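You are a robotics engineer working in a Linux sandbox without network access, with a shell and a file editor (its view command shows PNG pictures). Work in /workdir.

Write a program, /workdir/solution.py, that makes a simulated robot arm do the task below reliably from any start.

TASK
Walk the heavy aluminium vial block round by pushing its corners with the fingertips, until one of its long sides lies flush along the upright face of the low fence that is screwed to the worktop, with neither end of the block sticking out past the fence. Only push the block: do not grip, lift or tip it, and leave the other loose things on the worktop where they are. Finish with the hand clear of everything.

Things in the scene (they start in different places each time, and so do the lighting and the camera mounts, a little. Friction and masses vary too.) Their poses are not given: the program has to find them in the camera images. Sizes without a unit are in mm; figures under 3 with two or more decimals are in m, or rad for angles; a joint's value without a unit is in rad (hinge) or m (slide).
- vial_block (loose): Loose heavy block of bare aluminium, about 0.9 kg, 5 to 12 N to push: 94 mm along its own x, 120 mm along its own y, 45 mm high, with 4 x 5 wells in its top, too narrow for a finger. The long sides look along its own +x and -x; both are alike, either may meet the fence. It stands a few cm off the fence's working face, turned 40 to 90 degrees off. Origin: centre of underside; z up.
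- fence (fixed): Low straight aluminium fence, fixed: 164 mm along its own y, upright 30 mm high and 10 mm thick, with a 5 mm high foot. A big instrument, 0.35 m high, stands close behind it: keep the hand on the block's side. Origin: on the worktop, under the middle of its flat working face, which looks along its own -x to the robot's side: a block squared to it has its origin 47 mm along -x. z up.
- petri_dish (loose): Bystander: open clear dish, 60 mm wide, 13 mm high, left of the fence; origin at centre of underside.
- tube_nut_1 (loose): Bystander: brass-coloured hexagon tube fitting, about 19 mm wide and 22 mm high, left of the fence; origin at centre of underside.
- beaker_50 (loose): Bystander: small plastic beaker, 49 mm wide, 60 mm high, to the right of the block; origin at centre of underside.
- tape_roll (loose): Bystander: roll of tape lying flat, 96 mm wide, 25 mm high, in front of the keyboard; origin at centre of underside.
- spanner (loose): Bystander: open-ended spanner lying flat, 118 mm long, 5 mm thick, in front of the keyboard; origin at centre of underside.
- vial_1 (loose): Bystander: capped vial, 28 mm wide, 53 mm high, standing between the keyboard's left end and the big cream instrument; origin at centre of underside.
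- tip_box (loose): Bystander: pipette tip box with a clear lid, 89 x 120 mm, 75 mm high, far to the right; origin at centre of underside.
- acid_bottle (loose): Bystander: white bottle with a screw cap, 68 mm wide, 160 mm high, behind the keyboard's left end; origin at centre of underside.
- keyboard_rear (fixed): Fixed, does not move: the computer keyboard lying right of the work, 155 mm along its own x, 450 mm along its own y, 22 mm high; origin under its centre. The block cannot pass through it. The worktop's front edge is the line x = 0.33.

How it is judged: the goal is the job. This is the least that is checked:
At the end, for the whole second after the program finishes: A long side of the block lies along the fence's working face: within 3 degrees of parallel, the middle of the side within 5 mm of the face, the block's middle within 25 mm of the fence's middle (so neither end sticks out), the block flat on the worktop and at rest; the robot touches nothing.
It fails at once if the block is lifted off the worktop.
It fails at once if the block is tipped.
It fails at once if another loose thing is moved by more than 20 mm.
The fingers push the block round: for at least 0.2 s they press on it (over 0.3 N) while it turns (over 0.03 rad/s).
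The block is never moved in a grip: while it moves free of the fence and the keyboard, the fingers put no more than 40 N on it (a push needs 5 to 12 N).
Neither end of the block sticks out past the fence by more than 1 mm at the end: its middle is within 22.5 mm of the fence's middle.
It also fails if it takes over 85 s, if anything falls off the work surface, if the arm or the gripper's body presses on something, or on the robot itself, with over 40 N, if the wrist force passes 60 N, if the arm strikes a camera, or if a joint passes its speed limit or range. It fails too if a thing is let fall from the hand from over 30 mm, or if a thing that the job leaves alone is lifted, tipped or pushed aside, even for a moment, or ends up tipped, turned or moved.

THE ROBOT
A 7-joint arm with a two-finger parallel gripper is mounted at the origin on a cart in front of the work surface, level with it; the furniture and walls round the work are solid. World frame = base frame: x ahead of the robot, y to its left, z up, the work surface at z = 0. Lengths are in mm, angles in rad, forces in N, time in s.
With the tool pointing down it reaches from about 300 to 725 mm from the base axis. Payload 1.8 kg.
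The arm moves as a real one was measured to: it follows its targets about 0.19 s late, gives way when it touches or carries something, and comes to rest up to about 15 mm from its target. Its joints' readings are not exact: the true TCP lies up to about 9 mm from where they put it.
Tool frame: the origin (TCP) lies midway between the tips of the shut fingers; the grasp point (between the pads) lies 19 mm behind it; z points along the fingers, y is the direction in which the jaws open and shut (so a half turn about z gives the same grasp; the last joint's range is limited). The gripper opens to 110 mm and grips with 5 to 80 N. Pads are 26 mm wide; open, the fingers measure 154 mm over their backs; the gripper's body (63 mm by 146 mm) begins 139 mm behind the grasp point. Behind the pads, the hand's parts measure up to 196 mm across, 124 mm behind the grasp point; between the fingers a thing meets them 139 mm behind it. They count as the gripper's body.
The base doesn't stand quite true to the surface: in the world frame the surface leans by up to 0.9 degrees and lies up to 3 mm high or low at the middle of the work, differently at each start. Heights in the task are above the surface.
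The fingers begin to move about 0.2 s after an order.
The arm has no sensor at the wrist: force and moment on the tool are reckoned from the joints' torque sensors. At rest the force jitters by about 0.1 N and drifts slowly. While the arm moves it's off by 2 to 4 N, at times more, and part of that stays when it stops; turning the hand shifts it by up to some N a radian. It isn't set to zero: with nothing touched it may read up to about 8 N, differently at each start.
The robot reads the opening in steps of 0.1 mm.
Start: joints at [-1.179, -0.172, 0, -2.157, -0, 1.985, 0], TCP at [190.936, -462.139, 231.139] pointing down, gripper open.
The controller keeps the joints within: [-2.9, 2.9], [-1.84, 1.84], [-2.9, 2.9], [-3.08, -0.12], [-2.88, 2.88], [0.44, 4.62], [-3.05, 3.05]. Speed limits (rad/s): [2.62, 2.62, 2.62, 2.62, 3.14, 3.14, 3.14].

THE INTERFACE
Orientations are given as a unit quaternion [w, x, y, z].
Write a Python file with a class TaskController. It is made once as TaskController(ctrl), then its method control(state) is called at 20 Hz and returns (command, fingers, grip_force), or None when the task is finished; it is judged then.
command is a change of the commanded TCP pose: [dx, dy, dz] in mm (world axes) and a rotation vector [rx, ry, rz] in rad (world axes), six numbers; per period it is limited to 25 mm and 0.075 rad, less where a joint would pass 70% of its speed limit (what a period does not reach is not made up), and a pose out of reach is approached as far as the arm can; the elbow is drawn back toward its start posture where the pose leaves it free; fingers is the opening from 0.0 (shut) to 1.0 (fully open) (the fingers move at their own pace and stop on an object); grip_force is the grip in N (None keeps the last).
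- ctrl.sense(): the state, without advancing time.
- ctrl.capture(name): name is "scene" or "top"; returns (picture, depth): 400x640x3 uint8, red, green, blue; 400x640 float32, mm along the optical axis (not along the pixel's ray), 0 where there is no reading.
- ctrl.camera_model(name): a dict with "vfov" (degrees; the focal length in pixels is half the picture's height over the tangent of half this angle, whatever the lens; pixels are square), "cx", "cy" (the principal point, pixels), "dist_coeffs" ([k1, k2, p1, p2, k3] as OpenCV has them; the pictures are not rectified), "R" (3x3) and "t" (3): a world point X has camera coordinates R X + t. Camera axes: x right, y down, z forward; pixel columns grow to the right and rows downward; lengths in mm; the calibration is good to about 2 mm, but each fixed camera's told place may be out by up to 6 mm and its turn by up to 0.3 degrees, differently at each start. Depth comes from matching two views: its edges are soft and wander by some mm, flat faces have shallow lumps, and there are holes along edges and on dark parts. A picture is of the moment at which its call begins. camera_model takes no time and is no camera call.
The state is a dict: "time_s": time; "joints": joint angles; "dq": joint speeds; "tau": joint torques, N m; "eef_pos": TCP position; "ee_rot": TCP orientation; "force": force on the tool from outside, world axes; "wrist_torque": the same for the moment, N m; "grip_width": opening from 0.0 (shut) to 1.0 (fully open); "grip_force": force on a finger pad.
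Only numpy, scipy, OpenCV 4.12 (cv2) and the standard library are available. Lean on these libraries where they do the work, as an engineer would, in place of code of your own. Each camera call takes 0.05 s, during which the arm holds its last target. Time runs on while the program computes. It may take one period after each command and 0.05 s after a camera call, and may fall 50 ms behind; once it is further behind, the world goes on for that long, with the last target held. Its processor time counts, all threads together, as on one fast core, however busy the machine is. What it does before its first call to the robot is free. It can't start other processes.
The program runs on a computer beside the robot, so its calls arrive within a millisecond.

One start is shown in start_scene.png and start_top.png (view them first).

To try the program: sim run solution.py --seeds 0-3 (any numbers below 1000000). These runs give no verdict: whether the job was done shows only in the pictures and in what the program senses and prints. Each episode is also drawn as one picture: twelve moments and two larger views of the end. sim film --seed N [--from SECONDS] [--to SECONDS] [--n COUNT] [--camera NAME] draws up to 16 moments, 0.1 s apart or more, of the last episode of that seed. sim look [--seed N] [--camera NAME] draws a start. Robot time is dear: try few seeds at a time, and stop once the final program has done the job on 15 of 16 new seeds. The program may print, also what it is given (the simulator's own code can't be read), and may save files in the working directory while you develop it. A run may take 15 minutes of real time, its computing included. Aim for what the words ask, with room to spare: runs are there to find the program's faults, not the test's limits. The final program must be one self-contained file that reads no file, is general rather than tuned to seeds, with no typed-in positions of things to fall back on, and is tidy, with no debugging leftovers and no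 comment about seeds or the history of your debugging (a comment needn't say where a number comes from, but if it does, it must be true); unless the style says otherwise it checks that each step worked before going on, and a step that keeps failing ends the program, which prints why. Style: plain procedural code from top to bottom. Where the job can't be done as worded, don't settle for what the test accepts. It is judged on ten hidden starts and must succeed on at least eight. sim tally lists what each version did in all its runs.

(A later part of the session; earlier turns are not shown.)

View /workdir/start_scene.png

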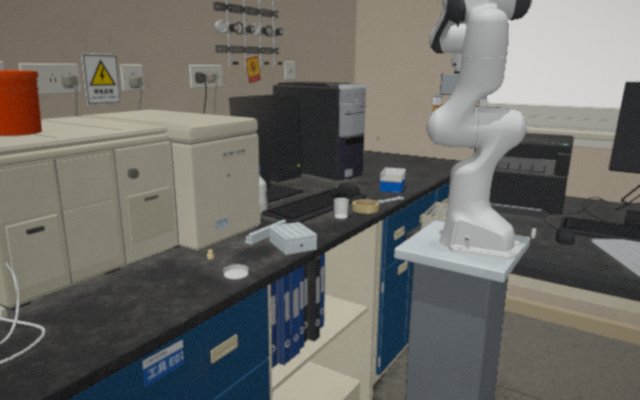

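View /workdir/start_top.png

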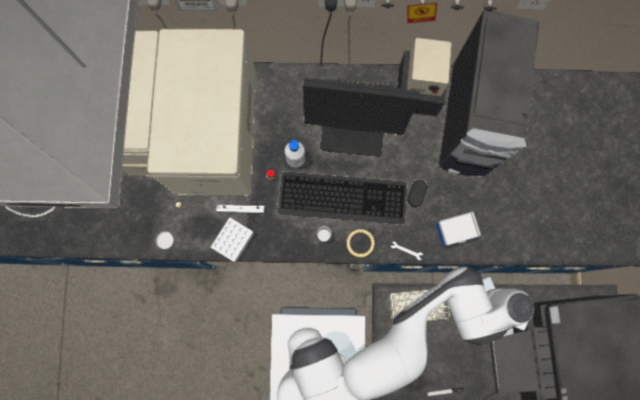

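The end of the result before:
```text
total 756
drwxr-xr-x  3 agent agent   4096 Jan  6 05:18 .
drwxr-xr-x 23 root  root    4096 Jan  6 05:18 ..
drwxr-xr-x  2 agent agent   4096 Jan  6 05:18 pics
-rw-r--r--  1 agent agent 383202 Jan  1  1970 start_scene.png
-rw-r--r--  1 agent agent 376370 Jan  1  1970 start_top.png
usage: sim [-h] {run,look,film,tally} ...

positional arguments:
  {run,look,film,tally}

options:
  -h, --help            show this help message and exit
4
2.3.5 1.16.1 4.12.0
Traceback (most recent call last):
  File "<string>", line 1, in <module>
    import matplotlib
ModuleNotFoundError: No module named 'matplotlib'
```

```bash
cd /workdir; sim run --help; sim look --help; sim film --help; mkdir -p data; cat > cap.py <<'E'
import numpy as np, pickle, time
class TaskController:
    def __init__(s, ctrl):
        d={'state':ctrl.sense()}
        for n in ('top','scene'):
            d[n]=[ctrl.capture(n) for i in range(5)]
            d[n+'_m']=ctrl.camera_model(n)
        print(d['state'],d['top_m'],d['scene_m'])
        pickle.dump(d,open('data/c%d.pkl'%time.time_ns(),'wb'))
    def control(s,st): return None
E
sim run cap.py --seeds 0-5; ls data pics
```

```text
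usage: sim run [-h] [--seeds SEEDS] [--film] program

positional arguments:
  program

options:
  -h, --help     show this help message and exit
  --seeds SEEDS
  --film
usage: sim look [-h] [--seed SEED] [--camera CAMERA]

options:
  -h, --help       show this help message and exit
  --seed SEED
  --camera CAMERA
usage: sim film [-h] [--seed SEED] [--from START] [--to STOP] [--n N]
                [--camera CAMERA]

options:
  -h, --help       show this help message and exit
  --seed SEED
  --from START
  --to STOP
  --n N
  --camera CAMERA
seed 0: ran (1.8 s)
  peaks (forces smoothed over 0.04 s; joint_speed as a share of its limit): {'wrist_N': 0.04, 'joint_speed': 0.0}
  printed:
    {'time_s': 0.0, 'joints': array([-1.17900297e+00, -1.72470818e-01,  1.82933870e-04, -2.15576283e+00,
           -2.31563320e-07,  1.98526068e+00,  1.92344842e-05]), 'dq': array([-0.00266281, -0.00079591, -0.00194457, -0.0001083 ,  0.00130581,
            0.00357954,  0.00019845]), 'tau': array([ -1.64599941, -28.63117333,  -1.79872553,  27.38043538,
             0.35814834,   3.38756475,   0.10923746]), 'eef_pos': array([ 191.23115147, -462.63034648,  231.97980449]), 'ee_rot': array([ 5.60292662e-04,  8.31262309e-01, -5.55879488e-01,  8.09466369e-04]), 'force': array([ 2.10255577,  2.43826406, -3.98184525]), 'wrist_torque': array([ 0.37786157, -0.15657742,  0.10240942]), 'grip_force': 0.0, 'grip_width': 0.9995294117647058} {'vfov': 40.73712067367249, 'cx': 318.63119816067865, 'cy': 202.51993086836816, 'dist_coeffs': array([-0.08822028,  0.        ,  0.        ,  0.        ,  0.        ]), 'R': array([[ 0.00259473, -0.99997579, -0.00645607],
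           [-0.98450367, -0.00142243, -0.17535823],
           [ 0.1753448 ,  0.00681103, -0.98448352]]), 't': array([  35.01404517,  542.44087463, 1816.26039675])} {'vfov': 43.40465736277957, 'cx': 313.87621860468755, 'cy': 205.90237388489163, 'dist_coeffs': array([0.0290794, 0.       , 0.       , 0.       , 0.       ]), 'R': array([[-0.84362826, -0.53613909, -0.02909022],
           [-0.12338374,  0.24630664, -0.96130614],
           [ 0.52255891, -0.80739576, -0.27394209]]), 't': array([ 432.25401579,   90.28543375, 1479.36100501])}
seed 1: ran (1.8 s)
  peaks (forces smoothed over 0.04 s; joint_speed as a share of its limit): {'wrist_N': 0.13, 'joint_speed': 0.0}
  printed:
    {'time_s': 0.0, 'joints': array([-1.17899762e+00, -1.72462779e-01,  1.34948820e-04, -2.15577670e+00,
            3.19248453e-06,  1.98529172e+00, -5.22602519e-06]), 'dq': array([-0.00215837,  0.00020387,  0.00261946,  0.00206937,  0.00117532,
            0.00185267,  0.00162711]), 'tau': array([  1.0399441 , -27.62886905,   0.9760505 ,  24.82933026,
             0.87398271,   2.33180919,  -0.03406485]), 'eef_pos': array([ 191.2149776 , -462.64144229,  231.97196337]), 'ee_rot': array([ 5.58129853e-04,  8.31257066e-01, -5.55887320e-01,  8.16401664e-04]), 'force': array([-0.07972894, -3.46727708, -1.05760677]), 'wrist_torque': array([-0.00303316,  0.00431554, -0.03525564]), 'grip_force': 0.0, 'grip_width': 0.9995294117647058} {'vfov': 40.73712067367249, 'cx': 318.63119816067865, 'cy': 202.51993086836816, 'dist_coeffs': array([-0.08822028,  0.        ,  0.        ,  0.        ,  0.        ]), 'R': array([[-0.0190696 , -0.99981675,  0.00168072],
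           [-0.98906329,  0.01861854, -0.14631186],
           [ 0.14625376, -0.00445244, -0.98923709]]), 't': array([  31.36551852,  509.9570411 , 1824.86239666])} {'vfov': 43.40465736277957, 'cx': 313.87621860468755, 'cy': 205.90237388489163, 'dist_coeffs': array([0.0290794, 0.       , 0.       , 0.       , 0.       ]), 'R': array([[-0.82962793, -0.55828201,  0.00622062],
           [-0.15888059,  0.22539209, -0.96122597],
           [ 0.53523309, -0.79844824, -0.27569175]]), 't': array([ 482.34872023,  102.15857103, 1478.66310485])}
seed 2: ran (1.8 s)
  peaks (forces smoothed over 0.04 s; joint_speed as a share of its limit): {'wrist_N': 0.05, 'joint_speed': 0.0}
  printed:
    {'time_s': 0.0, 'joints': array([-1.17897424e+00, -1.72458085e-01,  2.01375217e-04, -2.15576343e+00,
           -1.04770999e-05,  1.98530484e+00,  2.97350180e-06]), 'dq': array([ 0.00148115,  0.00092936,  0.00184036, -0.0022989 ,  0.00143046,
            0.00013093,  0.00046201]), 'tau': array([-7.24182855e-02, -2.84127481e+01, -1.95997338e-01,  2.66327332e+01,
            5.11150441e-01,  2.87481863e+00,  2.10044831e-02]), 'eef_pos': array([ 191.25515233, -462.63539189,  231.97706324]), 'ee_rot': array([ 5.74062044e-04,  8.31280994e-01, -5.55851517e-01,  8.18801877e-04]), 'force': array([-0.1715327 , -0.38165638, -3.72124404]), 'wrist_torque': array([ 0.10061044, -0.27774695,  0.02204877]), 'grip_force': 0.0, 'grip_width': 0.9995294117647058} {'vfov': 40.73712067367249, 'cx': 318.63119816067865, 'cy': 202.51993086836816, 'dist_coeffs': array([-0.08822028,  0.        ,  0.        ,  0.        ,  0.        ]), 'R': array([[-0.02900976, -0.99941601, -0.01805771],
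           [-0.98399974,  0.03173003, -0.17532177],
           [ 0.17579235,  0.01268274, -0.98434557]]), 't': array([  41.16019194,  526.53652499, 1839.11732661])} {'vfov': 43.40465736277957, 'cx': 313.87621860468755, 'cy': 205.90237388489163, 'dist_coeffs': array([0.0290794, 0.       , 0.       , 0.       , 0.       ]), 'R': array([[-0.83314336, -0.55303244, -0.0052215 ],
           [-0.15060134,  0.23594507, -0.9600256 ],
           [ 0.53215729, -0.79905259, -0.27986349]]), 't': array([ 442.25145167,   98.00797473, 1478.12763339])}
seed 3: ran (1.8 s)
  peaks (forces smoothed over 0.04 s; joint_speed as a share of its limit): {'wrist_N': 0.08, 'joint_speed': 0.0}
  printed:
    {'time_s': 0.0, 'joints': array([-1.17898689e+00, -1.72468341e-01,  2.71899521e-04, -2.15576614e+00,
            2.01402252e-05,  1.98528705e+00,  6.98015044e-06]), 'dq': array([ 0.00020916,  0.0017809 , -0.00075519, -0.0012405 , -0.00012796,
           -0.00171315, -0.00060542]), 'tau': array([ -1.34163396, -25.94058764,  -1.57849701,  24.06547677,
             0.57036226,   2.37910302,   0.07327177]), 'eef_pos': array([ 191.28591993, -462.61583846,  231.97933241]), 'ee_rot': array([ 5.64566829e-04,  8.31292264e-01, -5.55834671e-01,  8.18987159e-04]), 'force': array([1.49832145, 0.75231998, 1.62113933]), 'wrist_torque': array([-0.01757429, -0.1132655 ,  0.06103048]), 'grip_force': 0.0, 'grip_width': 0.9995294117647058} {'vfov': 40.73712067367249, 'cx': 318.63119816067865, 'cy': 202.51993086836816, 'dist_coeffs': array([-0.08822028,  0.        ,  0.        ,  0.        ,  0.        ]), 'R': array([[-0.01226693, -0.99989749, -0.00738452],
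           [-0.98394941,  0.01338545, -0.17794492],
           [ 0.17802552,  0.00508316, -0.98401274]]), 't': array([  28.58668385,  521.62554888, 1828.76233371])} {'vfov': 43.40465736277957, 'cx': 313.87621860468755, 'cy': 205.90237388489163, 'dist_coeffs': array([0.0290794, 0.       , 0.       , 0.       , 0.       ]), 'R': array([[-0.82865391, -0.55970915,  0.00763966],
           [-0.15090641,  0.21023379, -0.96593427],
           [ 0.53903614, -0.80157808, -0.25867476]]), 't': array([ 458.1530208 ,  117.70615684, 1479.13951511])}
seed 4: ran (1.8 s)
  peaks (forces smoothed over 0.04 s; joint_speed as a share of its limit): {'wrist_N': 0.04, 'joint_speed': 0.0}
  printed:
    {'time_s': 0.0, 'joints': array([-1.17899492e+00, -1.72465061e-01,  1.38491628e-04, -2.15575771e+00,
            5.87026513e-06,  1.98528396e+00, -1.98985835e-05]), 'dq': array([-0.00076108, -0.00077924, -0.00142241,  0.0010465 ,  0.00103627,
           -0.00040093, -0.00019086]), 'tau': array([  2.35909298, -27.21576256,   2.21713678,  25.5699708 ,
             1.76984571,   2.81305107,   0.19819439]), 'eef_pos': array([ 191.22063611, -462.64519479,  231.98141091]), 'ee_rot': array([ 5.61123536e-04,  8.31262560e-01, -5.55879092e-01,  8.22529136e-04]), 'force': array([-4.58900509, -1.07366876, -0.99157233]), 'wrist_torque': array([-0.18810533,  0.64678858,  0.21112637]), 'grip_force': 0.0, 'grip_width': 0.9995294117647058} {'vfov': 40.73712067367249, 'cx': 318.63119816067865, 'cy': 202.51993086836816, 'dist_coeffs': array([-0.08822028,  0.        ,  0.        ,  0.        ,  0.        ]), 'R': array([[-0.03253415, -0.99946342,  0.00379492],
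           [-0.98532055,  0.03143666, -0.16779496],
           [ 0.16758562, -0.00919828, -0.98581461]]), 't': array([  32.06525546,  544.2284012 , 1812.8970162 ])} {'vfov': 43.40465736277957, 'cx': 313.87621860468755, 'cy': 205.90237388489163, 'dist_coeffs': array([0.0290794, 0.       , 0.       , 0.       , 0.       ]), 'R': array([[-0.83296734, -0.55306823,  0.01676103],
           [-0.16852492,  0.22472735, -0.95973797],
           [ 0.52703392, -0.80225504, -0.28039632]]), 't': array([ 465.34575288,  114.77723181, 1495.89417359])}
seed 5: ran (1.8 s)
  peaks (forces smoothed over 0.04 s; joint_speed as a share of its limit): {'wrist_N': 0.11, 'joint_speed': 0.0}
  printed:
    {'time_s': 0.0, 'joints': array([-1.17898509e+00, -1.72468476e-01,  1.80864897e-04, -2.15578379e+00,
            8.23253088e-06,  1.98527506e+00, -2.38390012e-05]), 'dq': array([-0.0011443 , -0.002212  ,  0.00077055, -0.00070032,  0.0008692 ,
           -0.00364897, -0.00134525]), 'tau': array([  0.68363622, -26.33369397,   0.44794079,  24.05737451,
             1.13736277,   1.60198568,  -0.27214538]), 'eef_pos': array([ 191.23913503, -462.62253284,  231.96998162]), 'ee_rot': array([ 5.54453508e-04,  8.31277741e-01, -5.55856418e-01,  8.08001696e-04]), 'force': array([-0.10881475, -2.62528224, -0.75441404]), 'wrist_torque': array([-0.92747083,  0.12076052, -0.2770062 ]), 'grip_force': 0.0, 'grip_width': 0.9995294117647058} {'vfov': 40.73712067367249, 'cx': 318.63119816067865, 'cy': 202.51993086836816, 'dist_coeffs': array([-0.08822028,  0.        ,  0.        ,  0.        ,  0.        ]), 'R': array([[-0.01964715, -0.99971921, -0.01324721],
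           [-0.98341733,  0.02171264, -0.18005255],
           [ 0.18028963,  0.00949002, -0.98356779]]), 't': array([  31.28136838,  531.10028199, 1835.98276748])} {'vfov': 43.40465736277957, 'cx': 313.87621860468755, 'cy': 205.90237388489163, 'dist_coeffs': array([0.0290794, 0.       , 0.       , 0.       , 0.       ]), 'R': array([[-0.82898641, -0.55895643, -0.0186881 ],
           [-0.13018614,  0.22536036, -0.96553834],
           [ 0.54390542, -0.79798522, -0.25958905]]), 't': array([ 484.85307806,  118.52417037, 1485.01403665])}
6 run
data:
c1799212728413083836.pkl
c1799212728425660905.pkl
c1799212728578759053.pkl
c1799212728648530757.pkl
c1799212735244009645.pkl
c1799212735307677540.pkl

pics:
```

```bash
cd /workdir; cat > v.py <<'E'
import numpy as np, pickle, glob, cv2
def load(): return [pickle.load(open(f,'rb')) for f in sorted(glob.glob('data/c*.pkl'))]
def K(m):
    f=200/np.tan(np.radians(m['vfov'])/2); return np.array([[f,0,m['cx']],[0,f,m['cy']],[0,0,1]])
def proj(m,X):
    return cv2.projectPoints(np.asarray(X,float).reshape(-1,3),cv2.Rodrigues(m['R'])[0],m['t'],K(m),m['dist_coeffs'])[0].reshape(-1,2)
def cloud(m,d):
    u,v=np.meshgrid(np.arange(640.),np.arange(400.))
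    n=cv2.undistortPoints(np.stack([u,v],-1).reshape(-1,1,2),K(m),m['dist_coeffs']).reshape(400,640,2)
    P=np.dstack([n,np.ones((400,640))])*d[...,None]
    return (P-m['t'])@m['R']
if __name__=='__main__':
  D=load()
  for cam,box in (('top',(150,150,350,280)),('scene',(190,180,390,310))):
    rows=[]
    for d in D:
        im=np.mean([c[0] for c in d[cam]],0).astype(np.uint8)[...,::-1]
        dep=d[cam][0][1]; P=cloud(d[cam+'_m'],dep)
        z=cv2.applyColorMap(np.clip((P[...,2]+15)*3,0,255).astype(np.uint8),cv2.COLORMAP_JET); z[dep==0]=0
        a,b,c,e=box
        rows.append(np.hstack([cv2.resize(x[b:e,a:c],None,fx=4,fy=4,interpolation=i) for x,i in ((im,cv2.INTER_CUBIC),(z,0))]))
    cv2.imwrite(f'{cam}A.png',np.vstack(rows[:3]));cv2.imwrite(f'{cam}B.png',np.vstack(rows[3:]))
E
python3 v.py
```

View /workdir/topA.png

View /workdir/topB.png

View /workdir/sceneA.png

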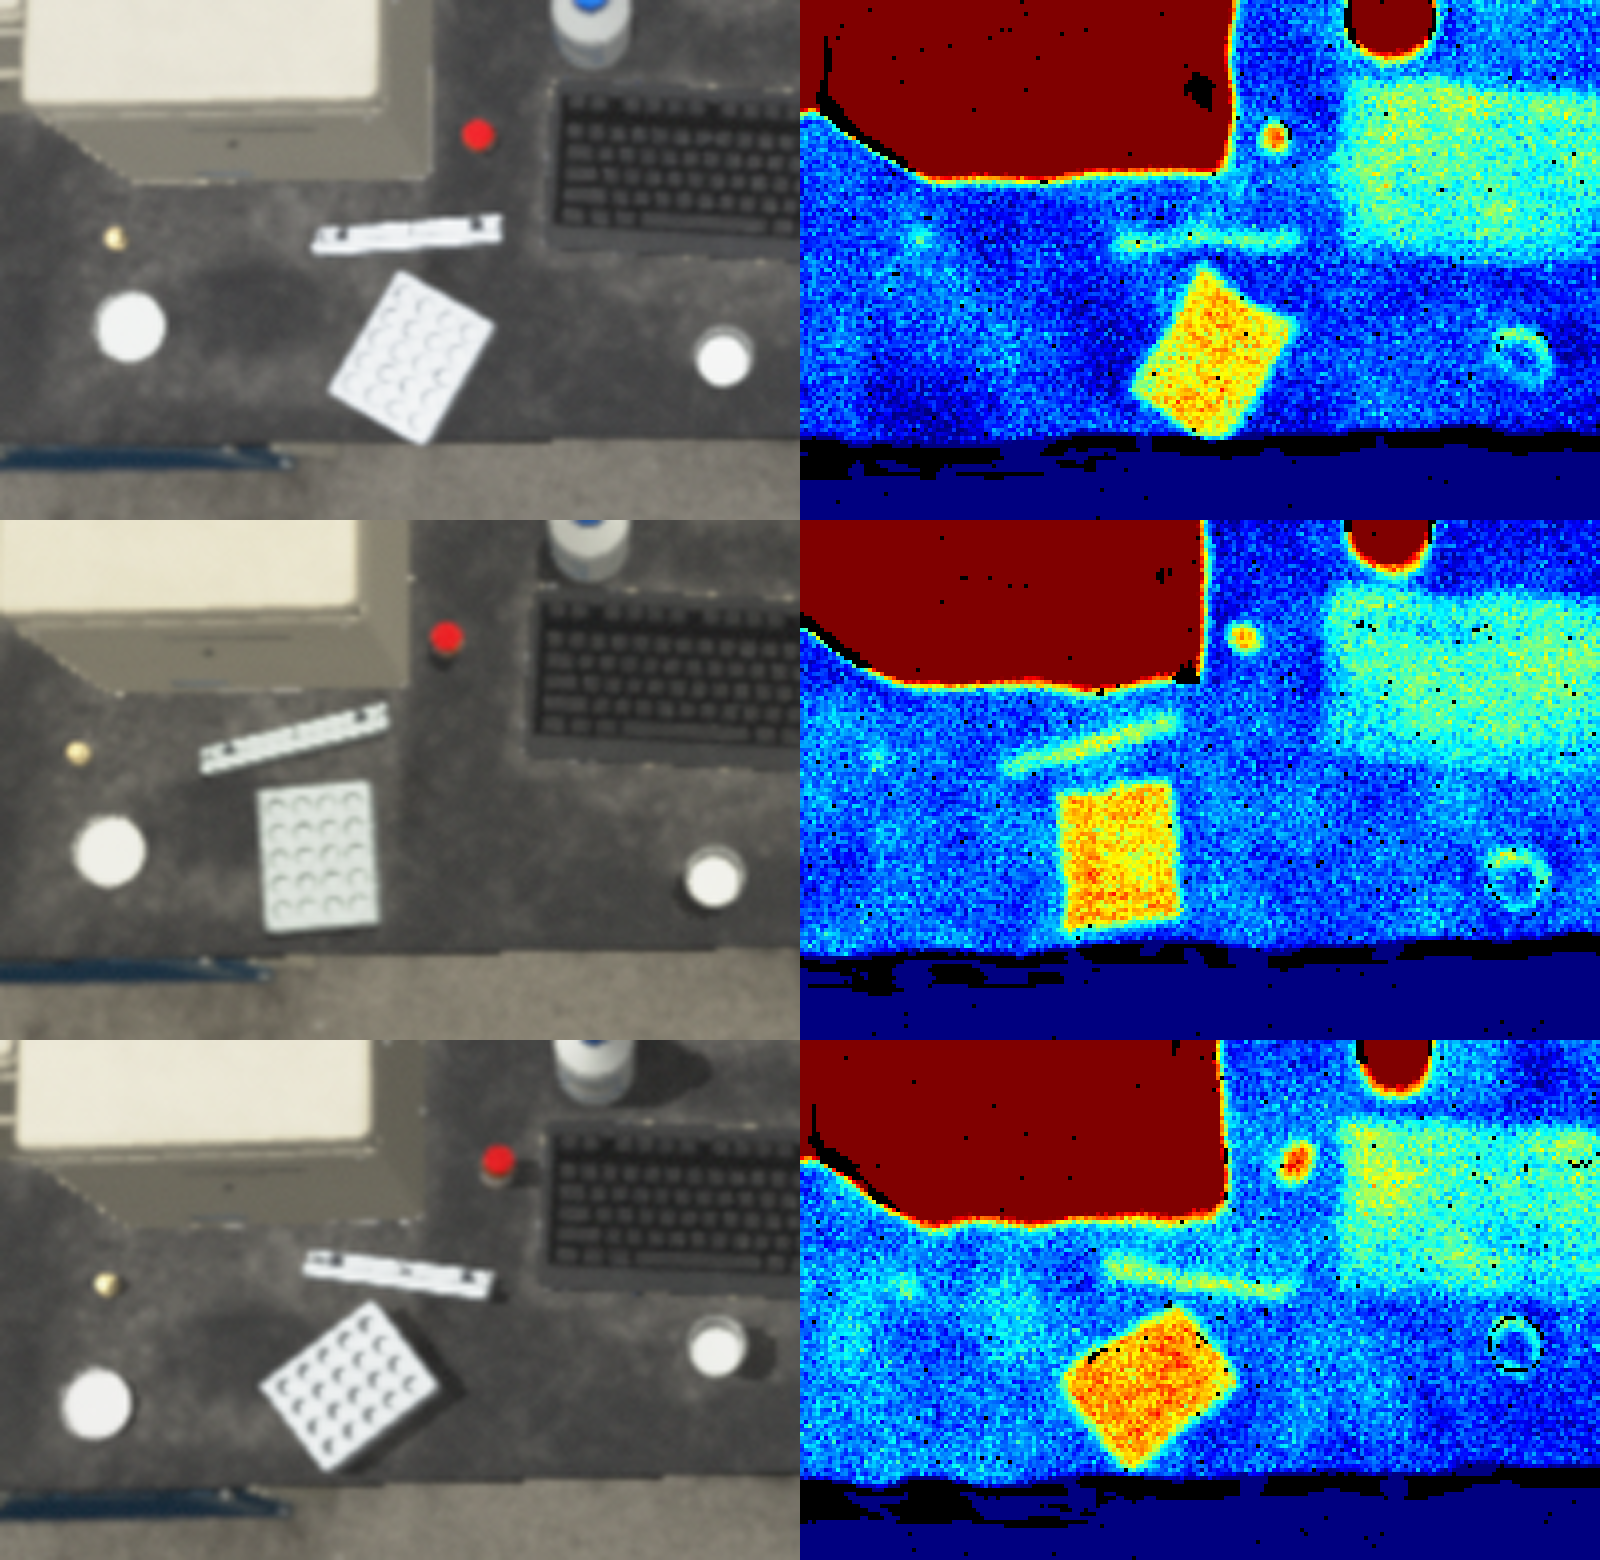

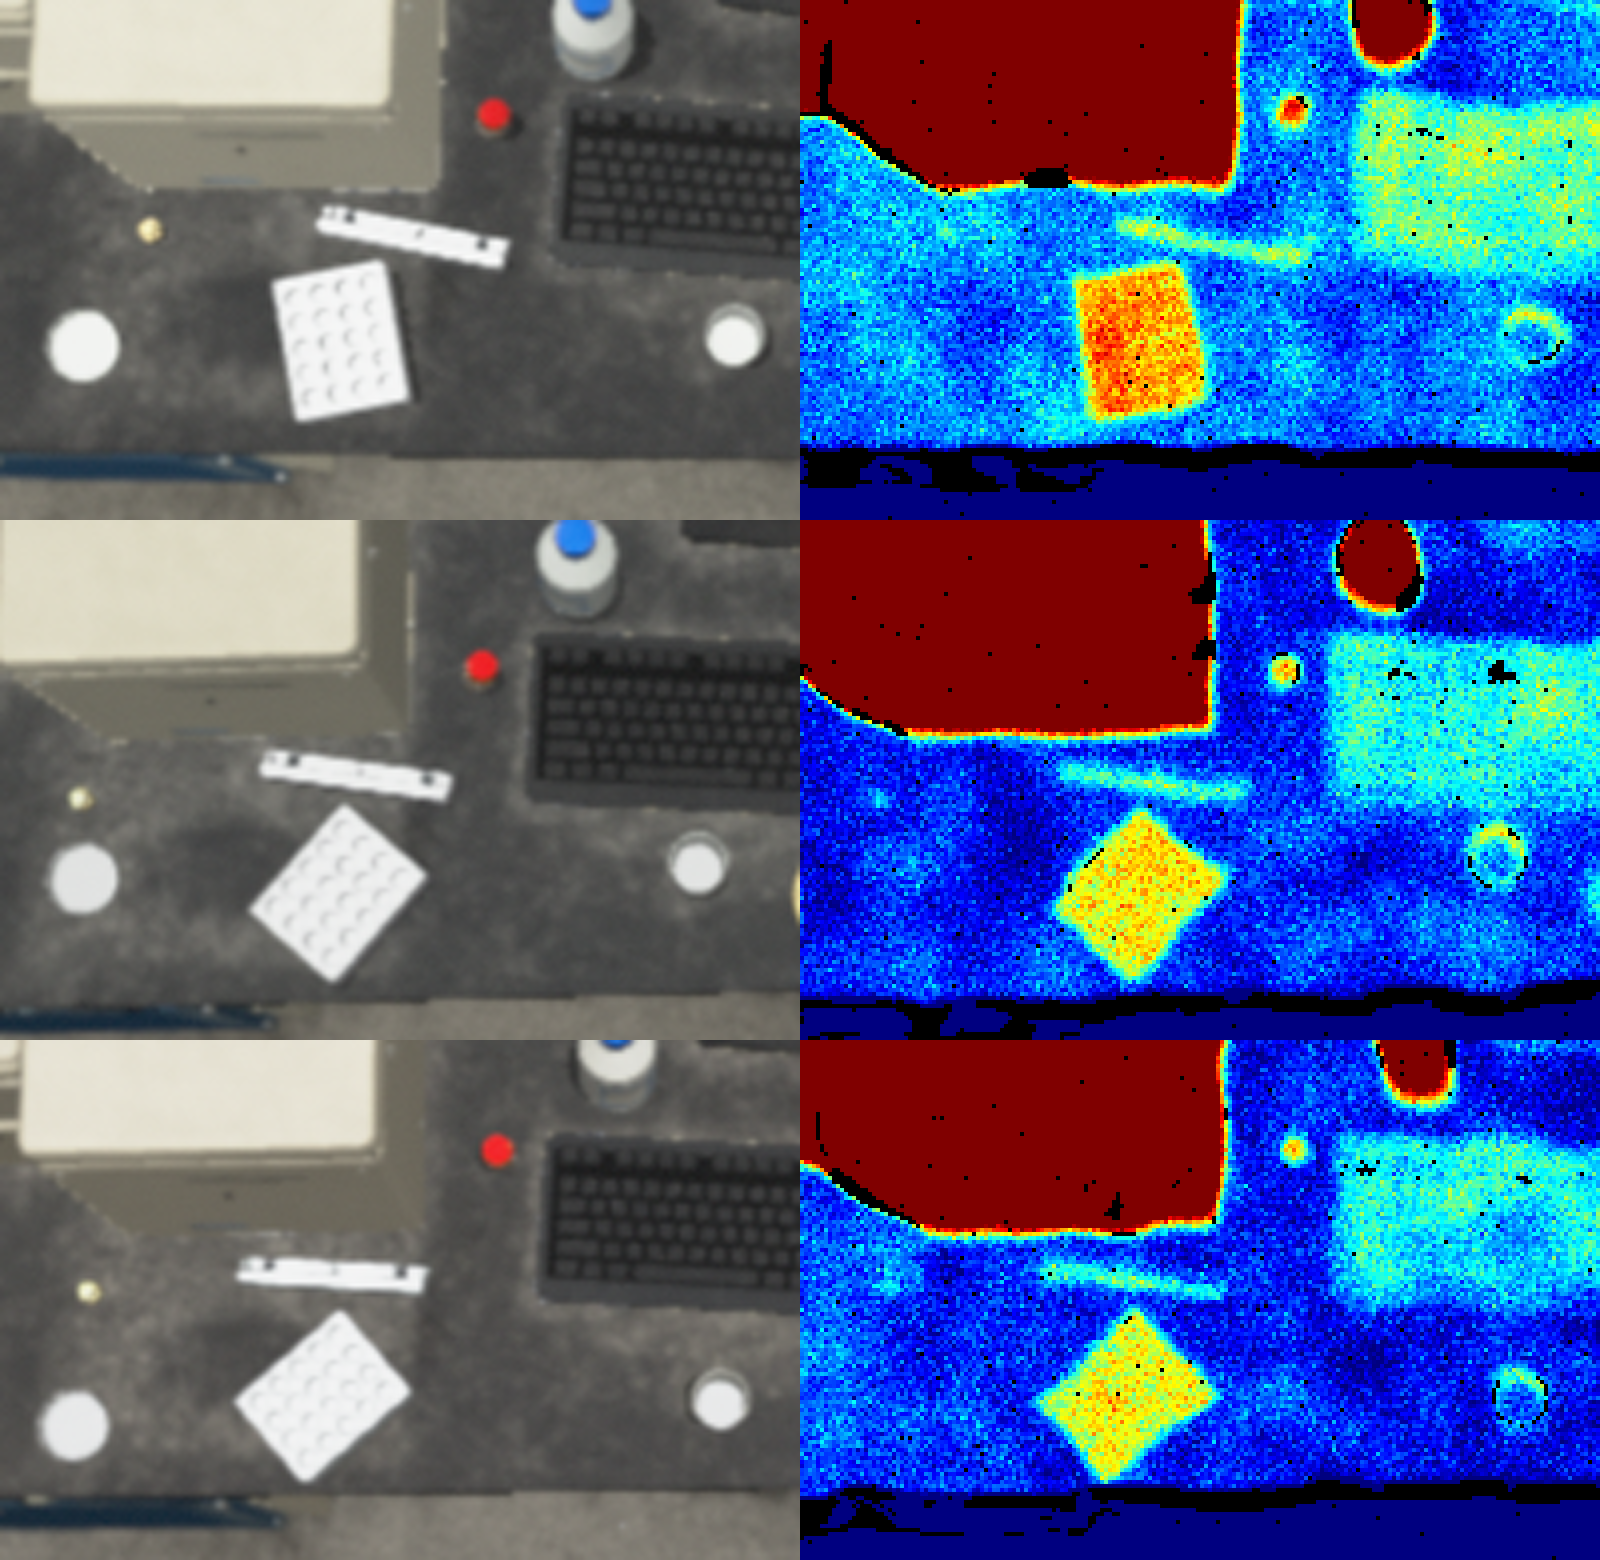

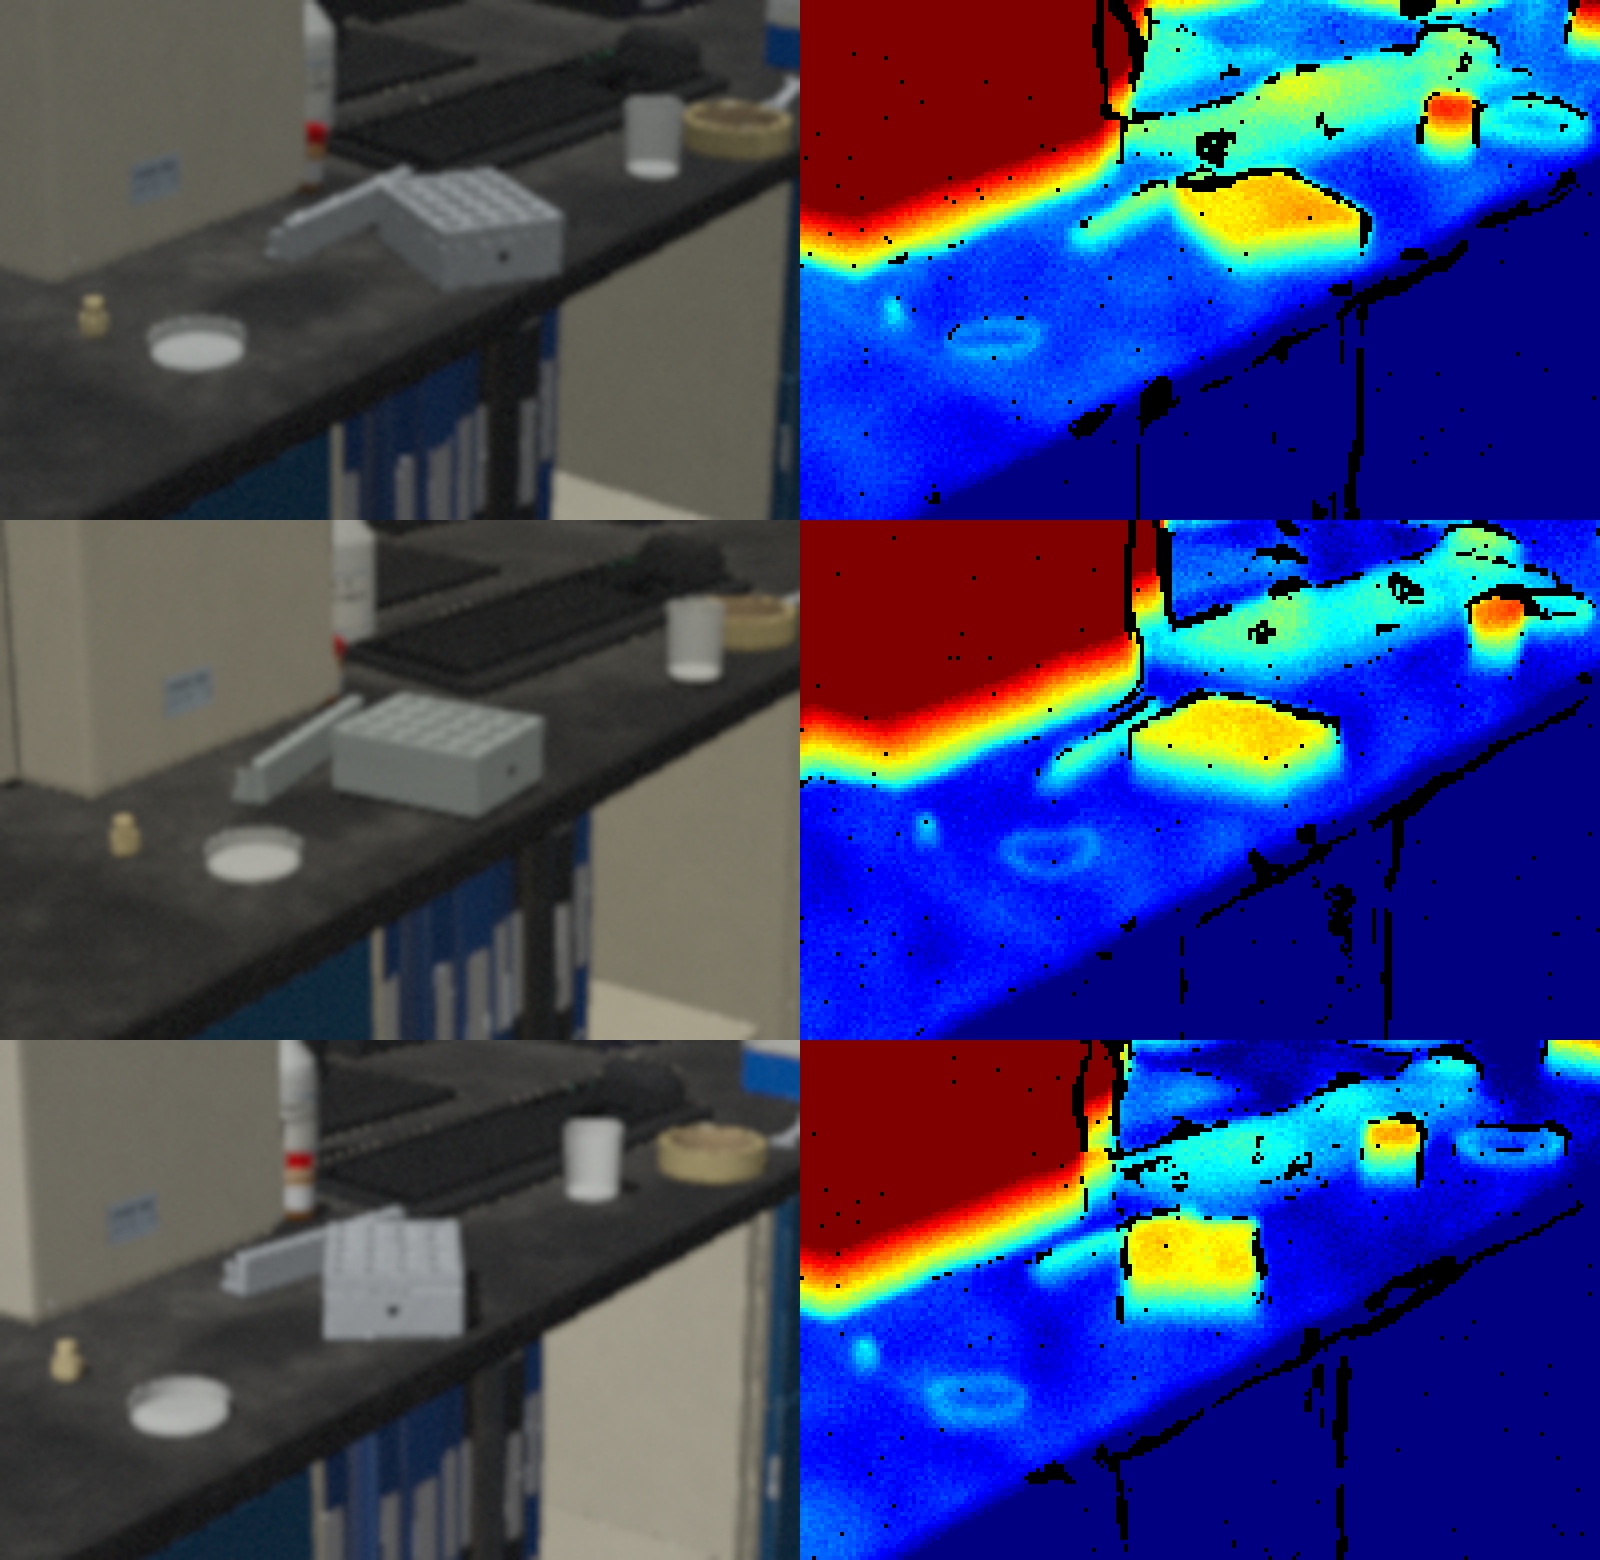

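```bash
cd /workdir; cat > v2.py <<'E'
from v import *
D=load()
out=[]
for d in D:
    m=d['top_m']; print('cam',-m['R'].T@m['t'], -d['scene_m']['R'].T@d['scene_m']['t'])
    im=np.mean([c[0] for c in d['top']],0).astype(np.uint8)[...,::-1]
    xs=np.arange(700,280,-1.);ys=np.arange(600,-50,-1.)
    X,Y=np.meshgrid(xs,ys,indexing='ij')
    uv=proj(m,np.dstack([X,Y,0*X+30])).reshape(*X.shape,2).astype(np.float32)
    o=cv2.remap(im.copy(),uv[...,0],uv[...,1],cv2.INTER_CUBIC)
    for x in range(300,700,50): cv2.line(o,(0,700-x),(650,700-x),(0,160,0),1); cv2.putText(o,str(x),(0,700-x),0,.4,(0,255,255))
    for y in range(0,600,50): cv2.line(o,(600-y,0),(600-y,420),(0,160,0),1); cv2.putText(o,str(y),(600-y,410),0,.4,(0,255,255))
    out.append(o)
    dep=np.median([c[1] for c in d['top']],0);P=cloud(m,dep)
    s=(P[...,2]>250)&(P[...,2]<380)&(P[...,1]>250)&(P[...,1]<450)&(P[...,0]>400)
    print(np.percentile(P[s][:,0],[1,5,10]), np.std(d['top'][0][1][220:250,170:200]-d['top'][1][1][220:250,170:200]))
cv2.imwrite('o.png',np.vstack([np.hstack(out[i:i+2]) for i in (0,2,4)]))
E
python3 v2.py; sim look --seed 0 --camera foo
```

View /workdir/o.png

```text
cam [ 188.03744755   12.3056712  1892.55715203] [-399.8967439  1417.33243711  492.8123293 ]
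[554.11024605 560.0365019  583.70613808] 200.62244
cam [ 238.08493226   29.99021018 1879.78160928] [-375.02844073 1426.89683914  502.85218333]
[560.03625546 568.50557886 592.29518473] 125.40852
cam [1.96003084e+02 1.10408626e+00 1.90338356e+03] [-403.3774097  1402.55661579  510.07334281]
[566.63980801 571.04569146 594.11363036] 156.45317
cam [ 215.47235264   23.4141683  1883.4259626 ] [-397.25182281 1403.94017501  504.62555536]
[565.63732664 570.91304378 594.3111502 ] 140.51524
cam [ 233.46716966   31.61485736 1878.37746636] [-381.42633491 1431.66300909  521.7996174 ]
[559.29574302 566.52272874 590.85500687] 154.3832
cam [ 191.89916301    2.31748084 1901.85385783] [-390.34037219 1429.32035438  508.99400164]
[558.85214548 566.04174738 589.37174189] 169.3104
refused: cameras: scene, top
```

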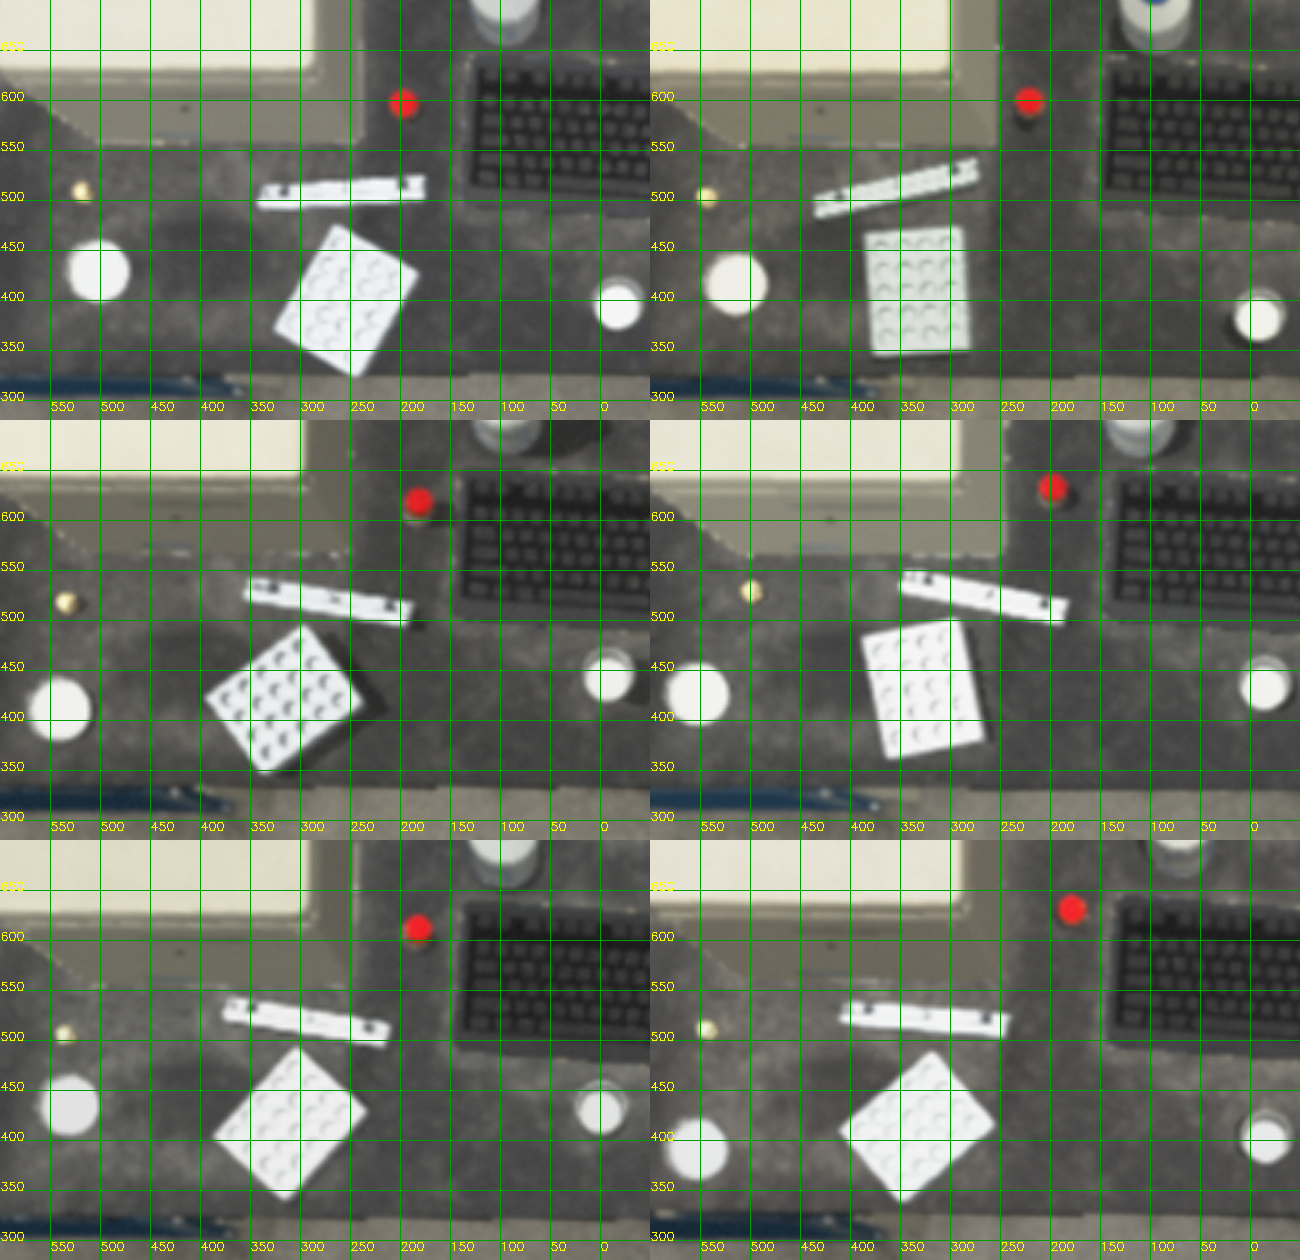

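```bash
cd /workdir; cat > t1.py <<'E'
import numpy as np, pickle
from scipy.spatial.transform import Rotation as Rot
def yaw(st):
    R=Rot.from_quat(st['ee_rot'],scalar_first=True).as_matrix(); return np.arctan2(R[1,0],R[0,0])
class TaskController:
    def __init__(s,c): s.c=c; s.st=c.sense(); s.g=s.run(); s.log=[]; s.cmd=np.r_[s.st['eef_pos'],yaw(s.st)]; s.f=0.; s.im=[]
    def control(s,st):
        s.st=st; s.log.append((st,s.cmd.copy())); return next(s.g,None)
    def to(s,p):
        d=p-s.cmd; s.cmd=p.copy(); return np.r_[d[:3],0,0,d[3]],s.f,40
    def go(s,p,T,w=1.0):
        a=s.cmd.copy(); p=np.array(p,float); n=int(T*20)
        for i in range(1,n+1):
            t=i/n; yield s.to(a+(p-a)*(3*t*t-2*t**3))
        for i in range(int(w*20)): yield s.to(p)
        print(p, (np.r_[s.st['eef_pos'],yaw(s.st)]-p).round(3), s.st['force'].round(1),Rot.from_quat(s.st['ee_rot'],scalar_first=True).as_matrix()[:,2].round(3),s.st['joints'].round(2))
    def cap(s): s.im.append((s.st,s.c.capture('top'),s.c.capture('scene')))
    def run(s):
        yield from s.go([380,-100,231,-.3],1.6,0)
        yield from s.go([240,230,120,0],1.6); s.cap()
        yield from s.go([350,330,120,0],1.); s.cap()
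        yield from s.go([350,330,75,0],.7)
        yield from s.go([400,330,75,0],1.5)
        yield from s.go([400,280,75,0],1.5)
        yield from s.go([400,280,75,.8],1.5)
        yield from s.go([150,600,200,0.45],2); s.cap()
        yield from s.go([150,600,200,2.0],2); s.cap()
        s.f=.6
        yield from s.go([150,600,200,0.45],2); s.cap()
        s.f=0
        yield from s.go([350,330,75,0.],2)
        pickle.dump((s.log,s.im,s.c.camera_model('top'),s.c.camera_model('scene')),open('data/t1.pkl','wb'))
E
sim run t1.py --seeds 0; ls pics; cat > v3.py <<'E'
from v import *
log,im,mt,ms=pickle.load(open('data/t1.pkl','rb'))
o=[]
for st,t,s in im[2:]:
    u,v=proj(ms,st['eef_pos'])[0].astype(int)
    c=cv2.resize(s[0][v-130:v+20,u-60:u+60,::-1],None,fx=4,fy=4,interpolation=cv2.INTER_CUBIC); cv2.circle(c,(242,522),3,(0,0,255)); o.append(c)
a=np.hstack(o); b=np.hstack([cv2.resize(im[i][1][0][130:330,140:380,::-1],None,fx=3,fy=3) for i in (0,1)])
cv2.imwrite('o.png',np.vstack([a,b]))
for st,c in log[80:230:3]: print(round(st['time_s'],2),c.round(1),(st['eef_pos']-c[:3]).round(1),st['force'].round(1))
E
python3 v3.py
```

View /workdir/o.png

```text
seed 0: ran (29.2 s)
  peaks (forces smoothed over 0.04 s; joint_speed as a share of its limit): {'wrist_N': 1.53, 'joint_speed': 0.37}
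  printed:
    [ 3.80e+02 -1.00e+02  2.31e+02 -3.00e-01] [ -2.272 -17.335  -0.371  -0.042] [-2.6  3.2 -5.5] [-0.    -0.019 -1.   ] [-0.63 -0.53  0.3  -2.47  0.14  1.96 -0.08]
    [240. 230. 120.   0.] [-1.481  1.192  3.011  0.005] [-5.9  0.3 -4.9] [-0.013  0.004 -1.   ] [ 0.28 -0.66  0.5  -2.81  0.38  2.17  0.46]
    [350. 330. 120.   0.] [-2.085 -1.279  0.079  0.006] [-4.7 -0.  -5.5] [-0.011  0.007 -1.   ] [ 0.43 -0.12  0.32 -2.39  0.06  2.28  0.7 ]
    [350. 330.  75.   0.] [-1.756 -0.392  0.494  0.005] [-3.5  0.  -4.5] [-0.02   0.001 -1.   ] [ 0.57 -0.02  0.18 -2.42  0.03  2.38  0.73]
    [400. 330.  75.   0.] [-1.858  0.096  0.47  -0.018] [-5.6 -1.5 -3.4] [-0.001  0.01  -1.   ] [ 0.63  0.06  0.06 -2.32  0.01  2.38  0.7 ]
    [400. 280.  75.   0.] [ 2.205  5.085 -2.779 -0.015] [-4.8  1.6 -4.9] [-0.013 -0.004 -1.   ] [ 0.62  0.02 -0.   -2.38  0.01  2.38  0.62]
    [400.  280.   75.    0.8] [ 2.193  5.092 -2.761 -0.015] [-5.8 -4.6 -5.1] [-0.013 -0.004 -1.   ] [ 0.62  0.02 -0.   -2.38  0.01  2.38 -0.18]
    [1.5e+02 6.0e+02 2.0e+02 4.5e-01] [ 2.611  1.39  -1.138  0.006] [-6.  -3.2 -3.6] [ 0.     0.019 -1.   ] [ 1.15  0.2   0.19 -1.8  -0.04  2.01  0.89]
    [150. 600. 200.   2.] [ 4.541  1.563 -1.177 -0.013] [-1.5 -9.  -4.7] [ 0.011  0.016 -1.   ] [ 1.2   0.2   0.13 -1.8  -0.04  2.01 -0.64]
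    [1.5e+02 6.0e+02 2.0e+02 4.5e-01] [ 7.739  0.969 -1.469  0.015] [-6.  -2.6 -5.6] [ 0.019  0.014 -1.   ] [ 1.34  0.2  -0.02 -1.79 -0.01  2.01  0.86]
    [350. 330.  75.   0.] [ 2.537 -0.165 -1.725 -0.01 ] [-4.4  0.5 -5.1] [-0.009 -0.018 -1.   ] [ 0.93 -0.01 -0.18 -2.4  -0.01  2.38  0.77]
seed 0 drawn, picture: /workdir/pics/film_7_0.png
1 run
film_7_0.png
4.0 [240. 230. 120.   0.] [-1.4  0.9  2.7] [-6.3 -0.1 -4.9]
4.15 [240. 230. 120.   0.] [-1.5  1.1  3. ] [-6.   0.3 -4.8]
4.4 [243.1 232.8 120.    0. ] [-4.8 -1.2  3. ] [-6.1 -0.2 -5.5]
4.55 [257.2 245.6 120.    0. ] [-16.1 -13.5   2.5] [-6.3 -0.6 -4.2]
4.7 [278.7 265.2 120.    0. ] [-27.3 -28.1   2.4] [-6.7 -0.7 -4.2]
4.85 [303.2 287.5 120.    0. ] [-34.4 -35.3   5.4] [-6.1 -1.9 -5.2]
5.0 [326.2 308.4 120.    0. ] [-36.3 -34.    8.4] [-6.9 -0.8 -5.3]
5.15 [343.3 323.9 120.    0. ] [-31.2 -27.3   9. ] [-6.9 -0.7 -3.9]
5.3 [350. 330. 120.   0.] [-18.  -15.8   6.8] [-4.2  1.2 -5.4]
5.45 [350. 330. 120.   0.] [-4.9 -6.   2.7] [-4.9 -0.8 -3.8]
5.6 [350. 330. 120.   0.] [-1.5 -3.1 -0.8] [-5.5 -0.4 -4.4]
5.75 [350. 330. 120.   0.] [-1.9 -2.2 -1.3] [-5.  -0.9 -4.1]
5.9 [350. 330. 120.   0.] [-2.5 -1.3 -0.9] [-4.9 -0.5 -4.7]
6.05 [350. 330. 120.   0.] [-2.5 -1.1 -0.5] [-5.  -0.4 -4.9]
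6.2 [350. 330. 120.   0.] [-2.2 -1.3 -0.1] [-4.5 -0.1 -5.3]
6.45 [350.  330.  119.3   0. ] [-2.  -1.2  1. ] [-4.5  0.  -5.3]
6.6 [350.  330.  111.1   0. ] [-2.1 -1.2  9.2] [-4.5 -0.2 -4.8]
6.75 [350.  330.   97.5   0. ] [-2.1 -1.3 19.7] [-5.2  0.9 -3.6]
6.9 [350.  330.   83.9   0. ] [-0.6 -0.1 23.3] [-5.3  0.5 -1.3]
7.05 [350.  330.   75.7   0. ] [-0.6 -0.2 16.5] [-5.6 -0.4 -4. ]
7.2 [350. 330.  75.   0.] [-1.4 -0.7  4.8] [-4.3  1.6 -4.6]
7.35 [350. 330.  75.   0.] [-1.8 -0.7  0.4] [-4.2 -0.4 -4.7]
7.5 [350. 330.  75.   0.] [-1.8 -0.5  0.4] [-4.  -0.7 -4.4]
7.65 [350. 330.  75.   0.] [-1.8 -0.4  0.4] [-3.8 -0.4 -4.5]
7.8 [350. 330.  75.   0.] [-1.8 -0.4  0.5] [-3.6 -0.1 -4.7]
7.95 [350. 330.  75.   0.] [-1.8 -0.4  0.5] [-3.6 -0.2 -4.6]
8.1 [350. 330.  75.   0.] [-1.8 -0.4  0.5] [-3.5  0.  -4.5]
8.25 [351.4 330.   75.    0. ] [-3.1 -0.4  0.5] [-3.8 -0.3 -4.4]
8.4 [355.2 330.   75.    0. ] [-6.4 -0.8  0.6] [-4.6 -0.  -4.3]
8.55 [360.8 330.   75.    0. ] [-10.   -2.1   0.7] [-5.   0.9 -4.5]
8.7 [367.6 330.   75.    0. ] [-12.9  -3.6   1.5] [-6.2  0.3 -4.4]
8.85 [375. 330.  75.   0.] [-13.9  -3.8   2.5] [-6.   0.6 -4.4]
9.0 [382.4 330.   75.    0. ] [-13.7  -3.4   2.7] [-6.7 -0.8 -3.8]
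9.15 [389.2 330.   75.    0. ] [-12.7  -2.8   2.4] [-6.   0.3 -4.4]
9.3 [394.8 330.   75.    0. ] [-10.8  -2.2   2. ] [-5.5 -0.1 -3.6]
9.45 [398.6 330.   75.    0. ] [-8.  -1.6  1.6] [-6.2 -0.  -4.9]
9.6 [400. 330.  75.   0.] [-4.6 -1.   1.2] [-6.  -0.7 -4.5]
9.75 [400. 330.  75.   0.] [-2.2 -0.4  0.8] [-5.9 -1.8 -4.6]
9.9 [400. 330.  75.   0.] [-1.8 -0.   0.5] [-5.8 -1.6 -3.8]
10.05 [400. 330.  75.   0.] [-2.   0.2  0.5] [-6.1 -1.9 -3.8]
10.2 [400. 330.  75.   0.] [-2.   0.3  0.5] [-5.9 -1.8 -3.6]
10.35 [400. 330.  75.   0.] [-1.9  0.2  0.5] [-5.8 -1.9 -3.5]
10.5 [400. 330.  75.   0.] [-1.9  0.1  0.5] [-5.7 -1.5 -3.5]
10.65 [400.  329.8  75.    0. ] [-1.9  0.2  0.5] [-5.7 -1.5 -3.5]
10.8 [400.  327.6  75.    0. ] [-1.8  2.4  0.5] [-5.8 -1.3 -3.5]
10.95 [400.  323.1  75.    0. ] [-1.   5.9  0.5] [-5.7 -0.4 -4.2]
11.1 [400. 317.  75.   0.] [1.  9.6 0.4] [-6.1 -0.4 -5. ]
11.25 [400. 310.  75.   0.] [ 3.4 13.   0.1] [-6.6  0.3 -5.1]
11.4 [400.  302.5  75.    0. ] [ 4.6 14.8 -1.7] [-5.9  1.1 -4.4]
11.55 [400.  295.2  75.    0. ] [ 4.7 15.2 -3.9] [-4.8  1.9 -4.7]
```

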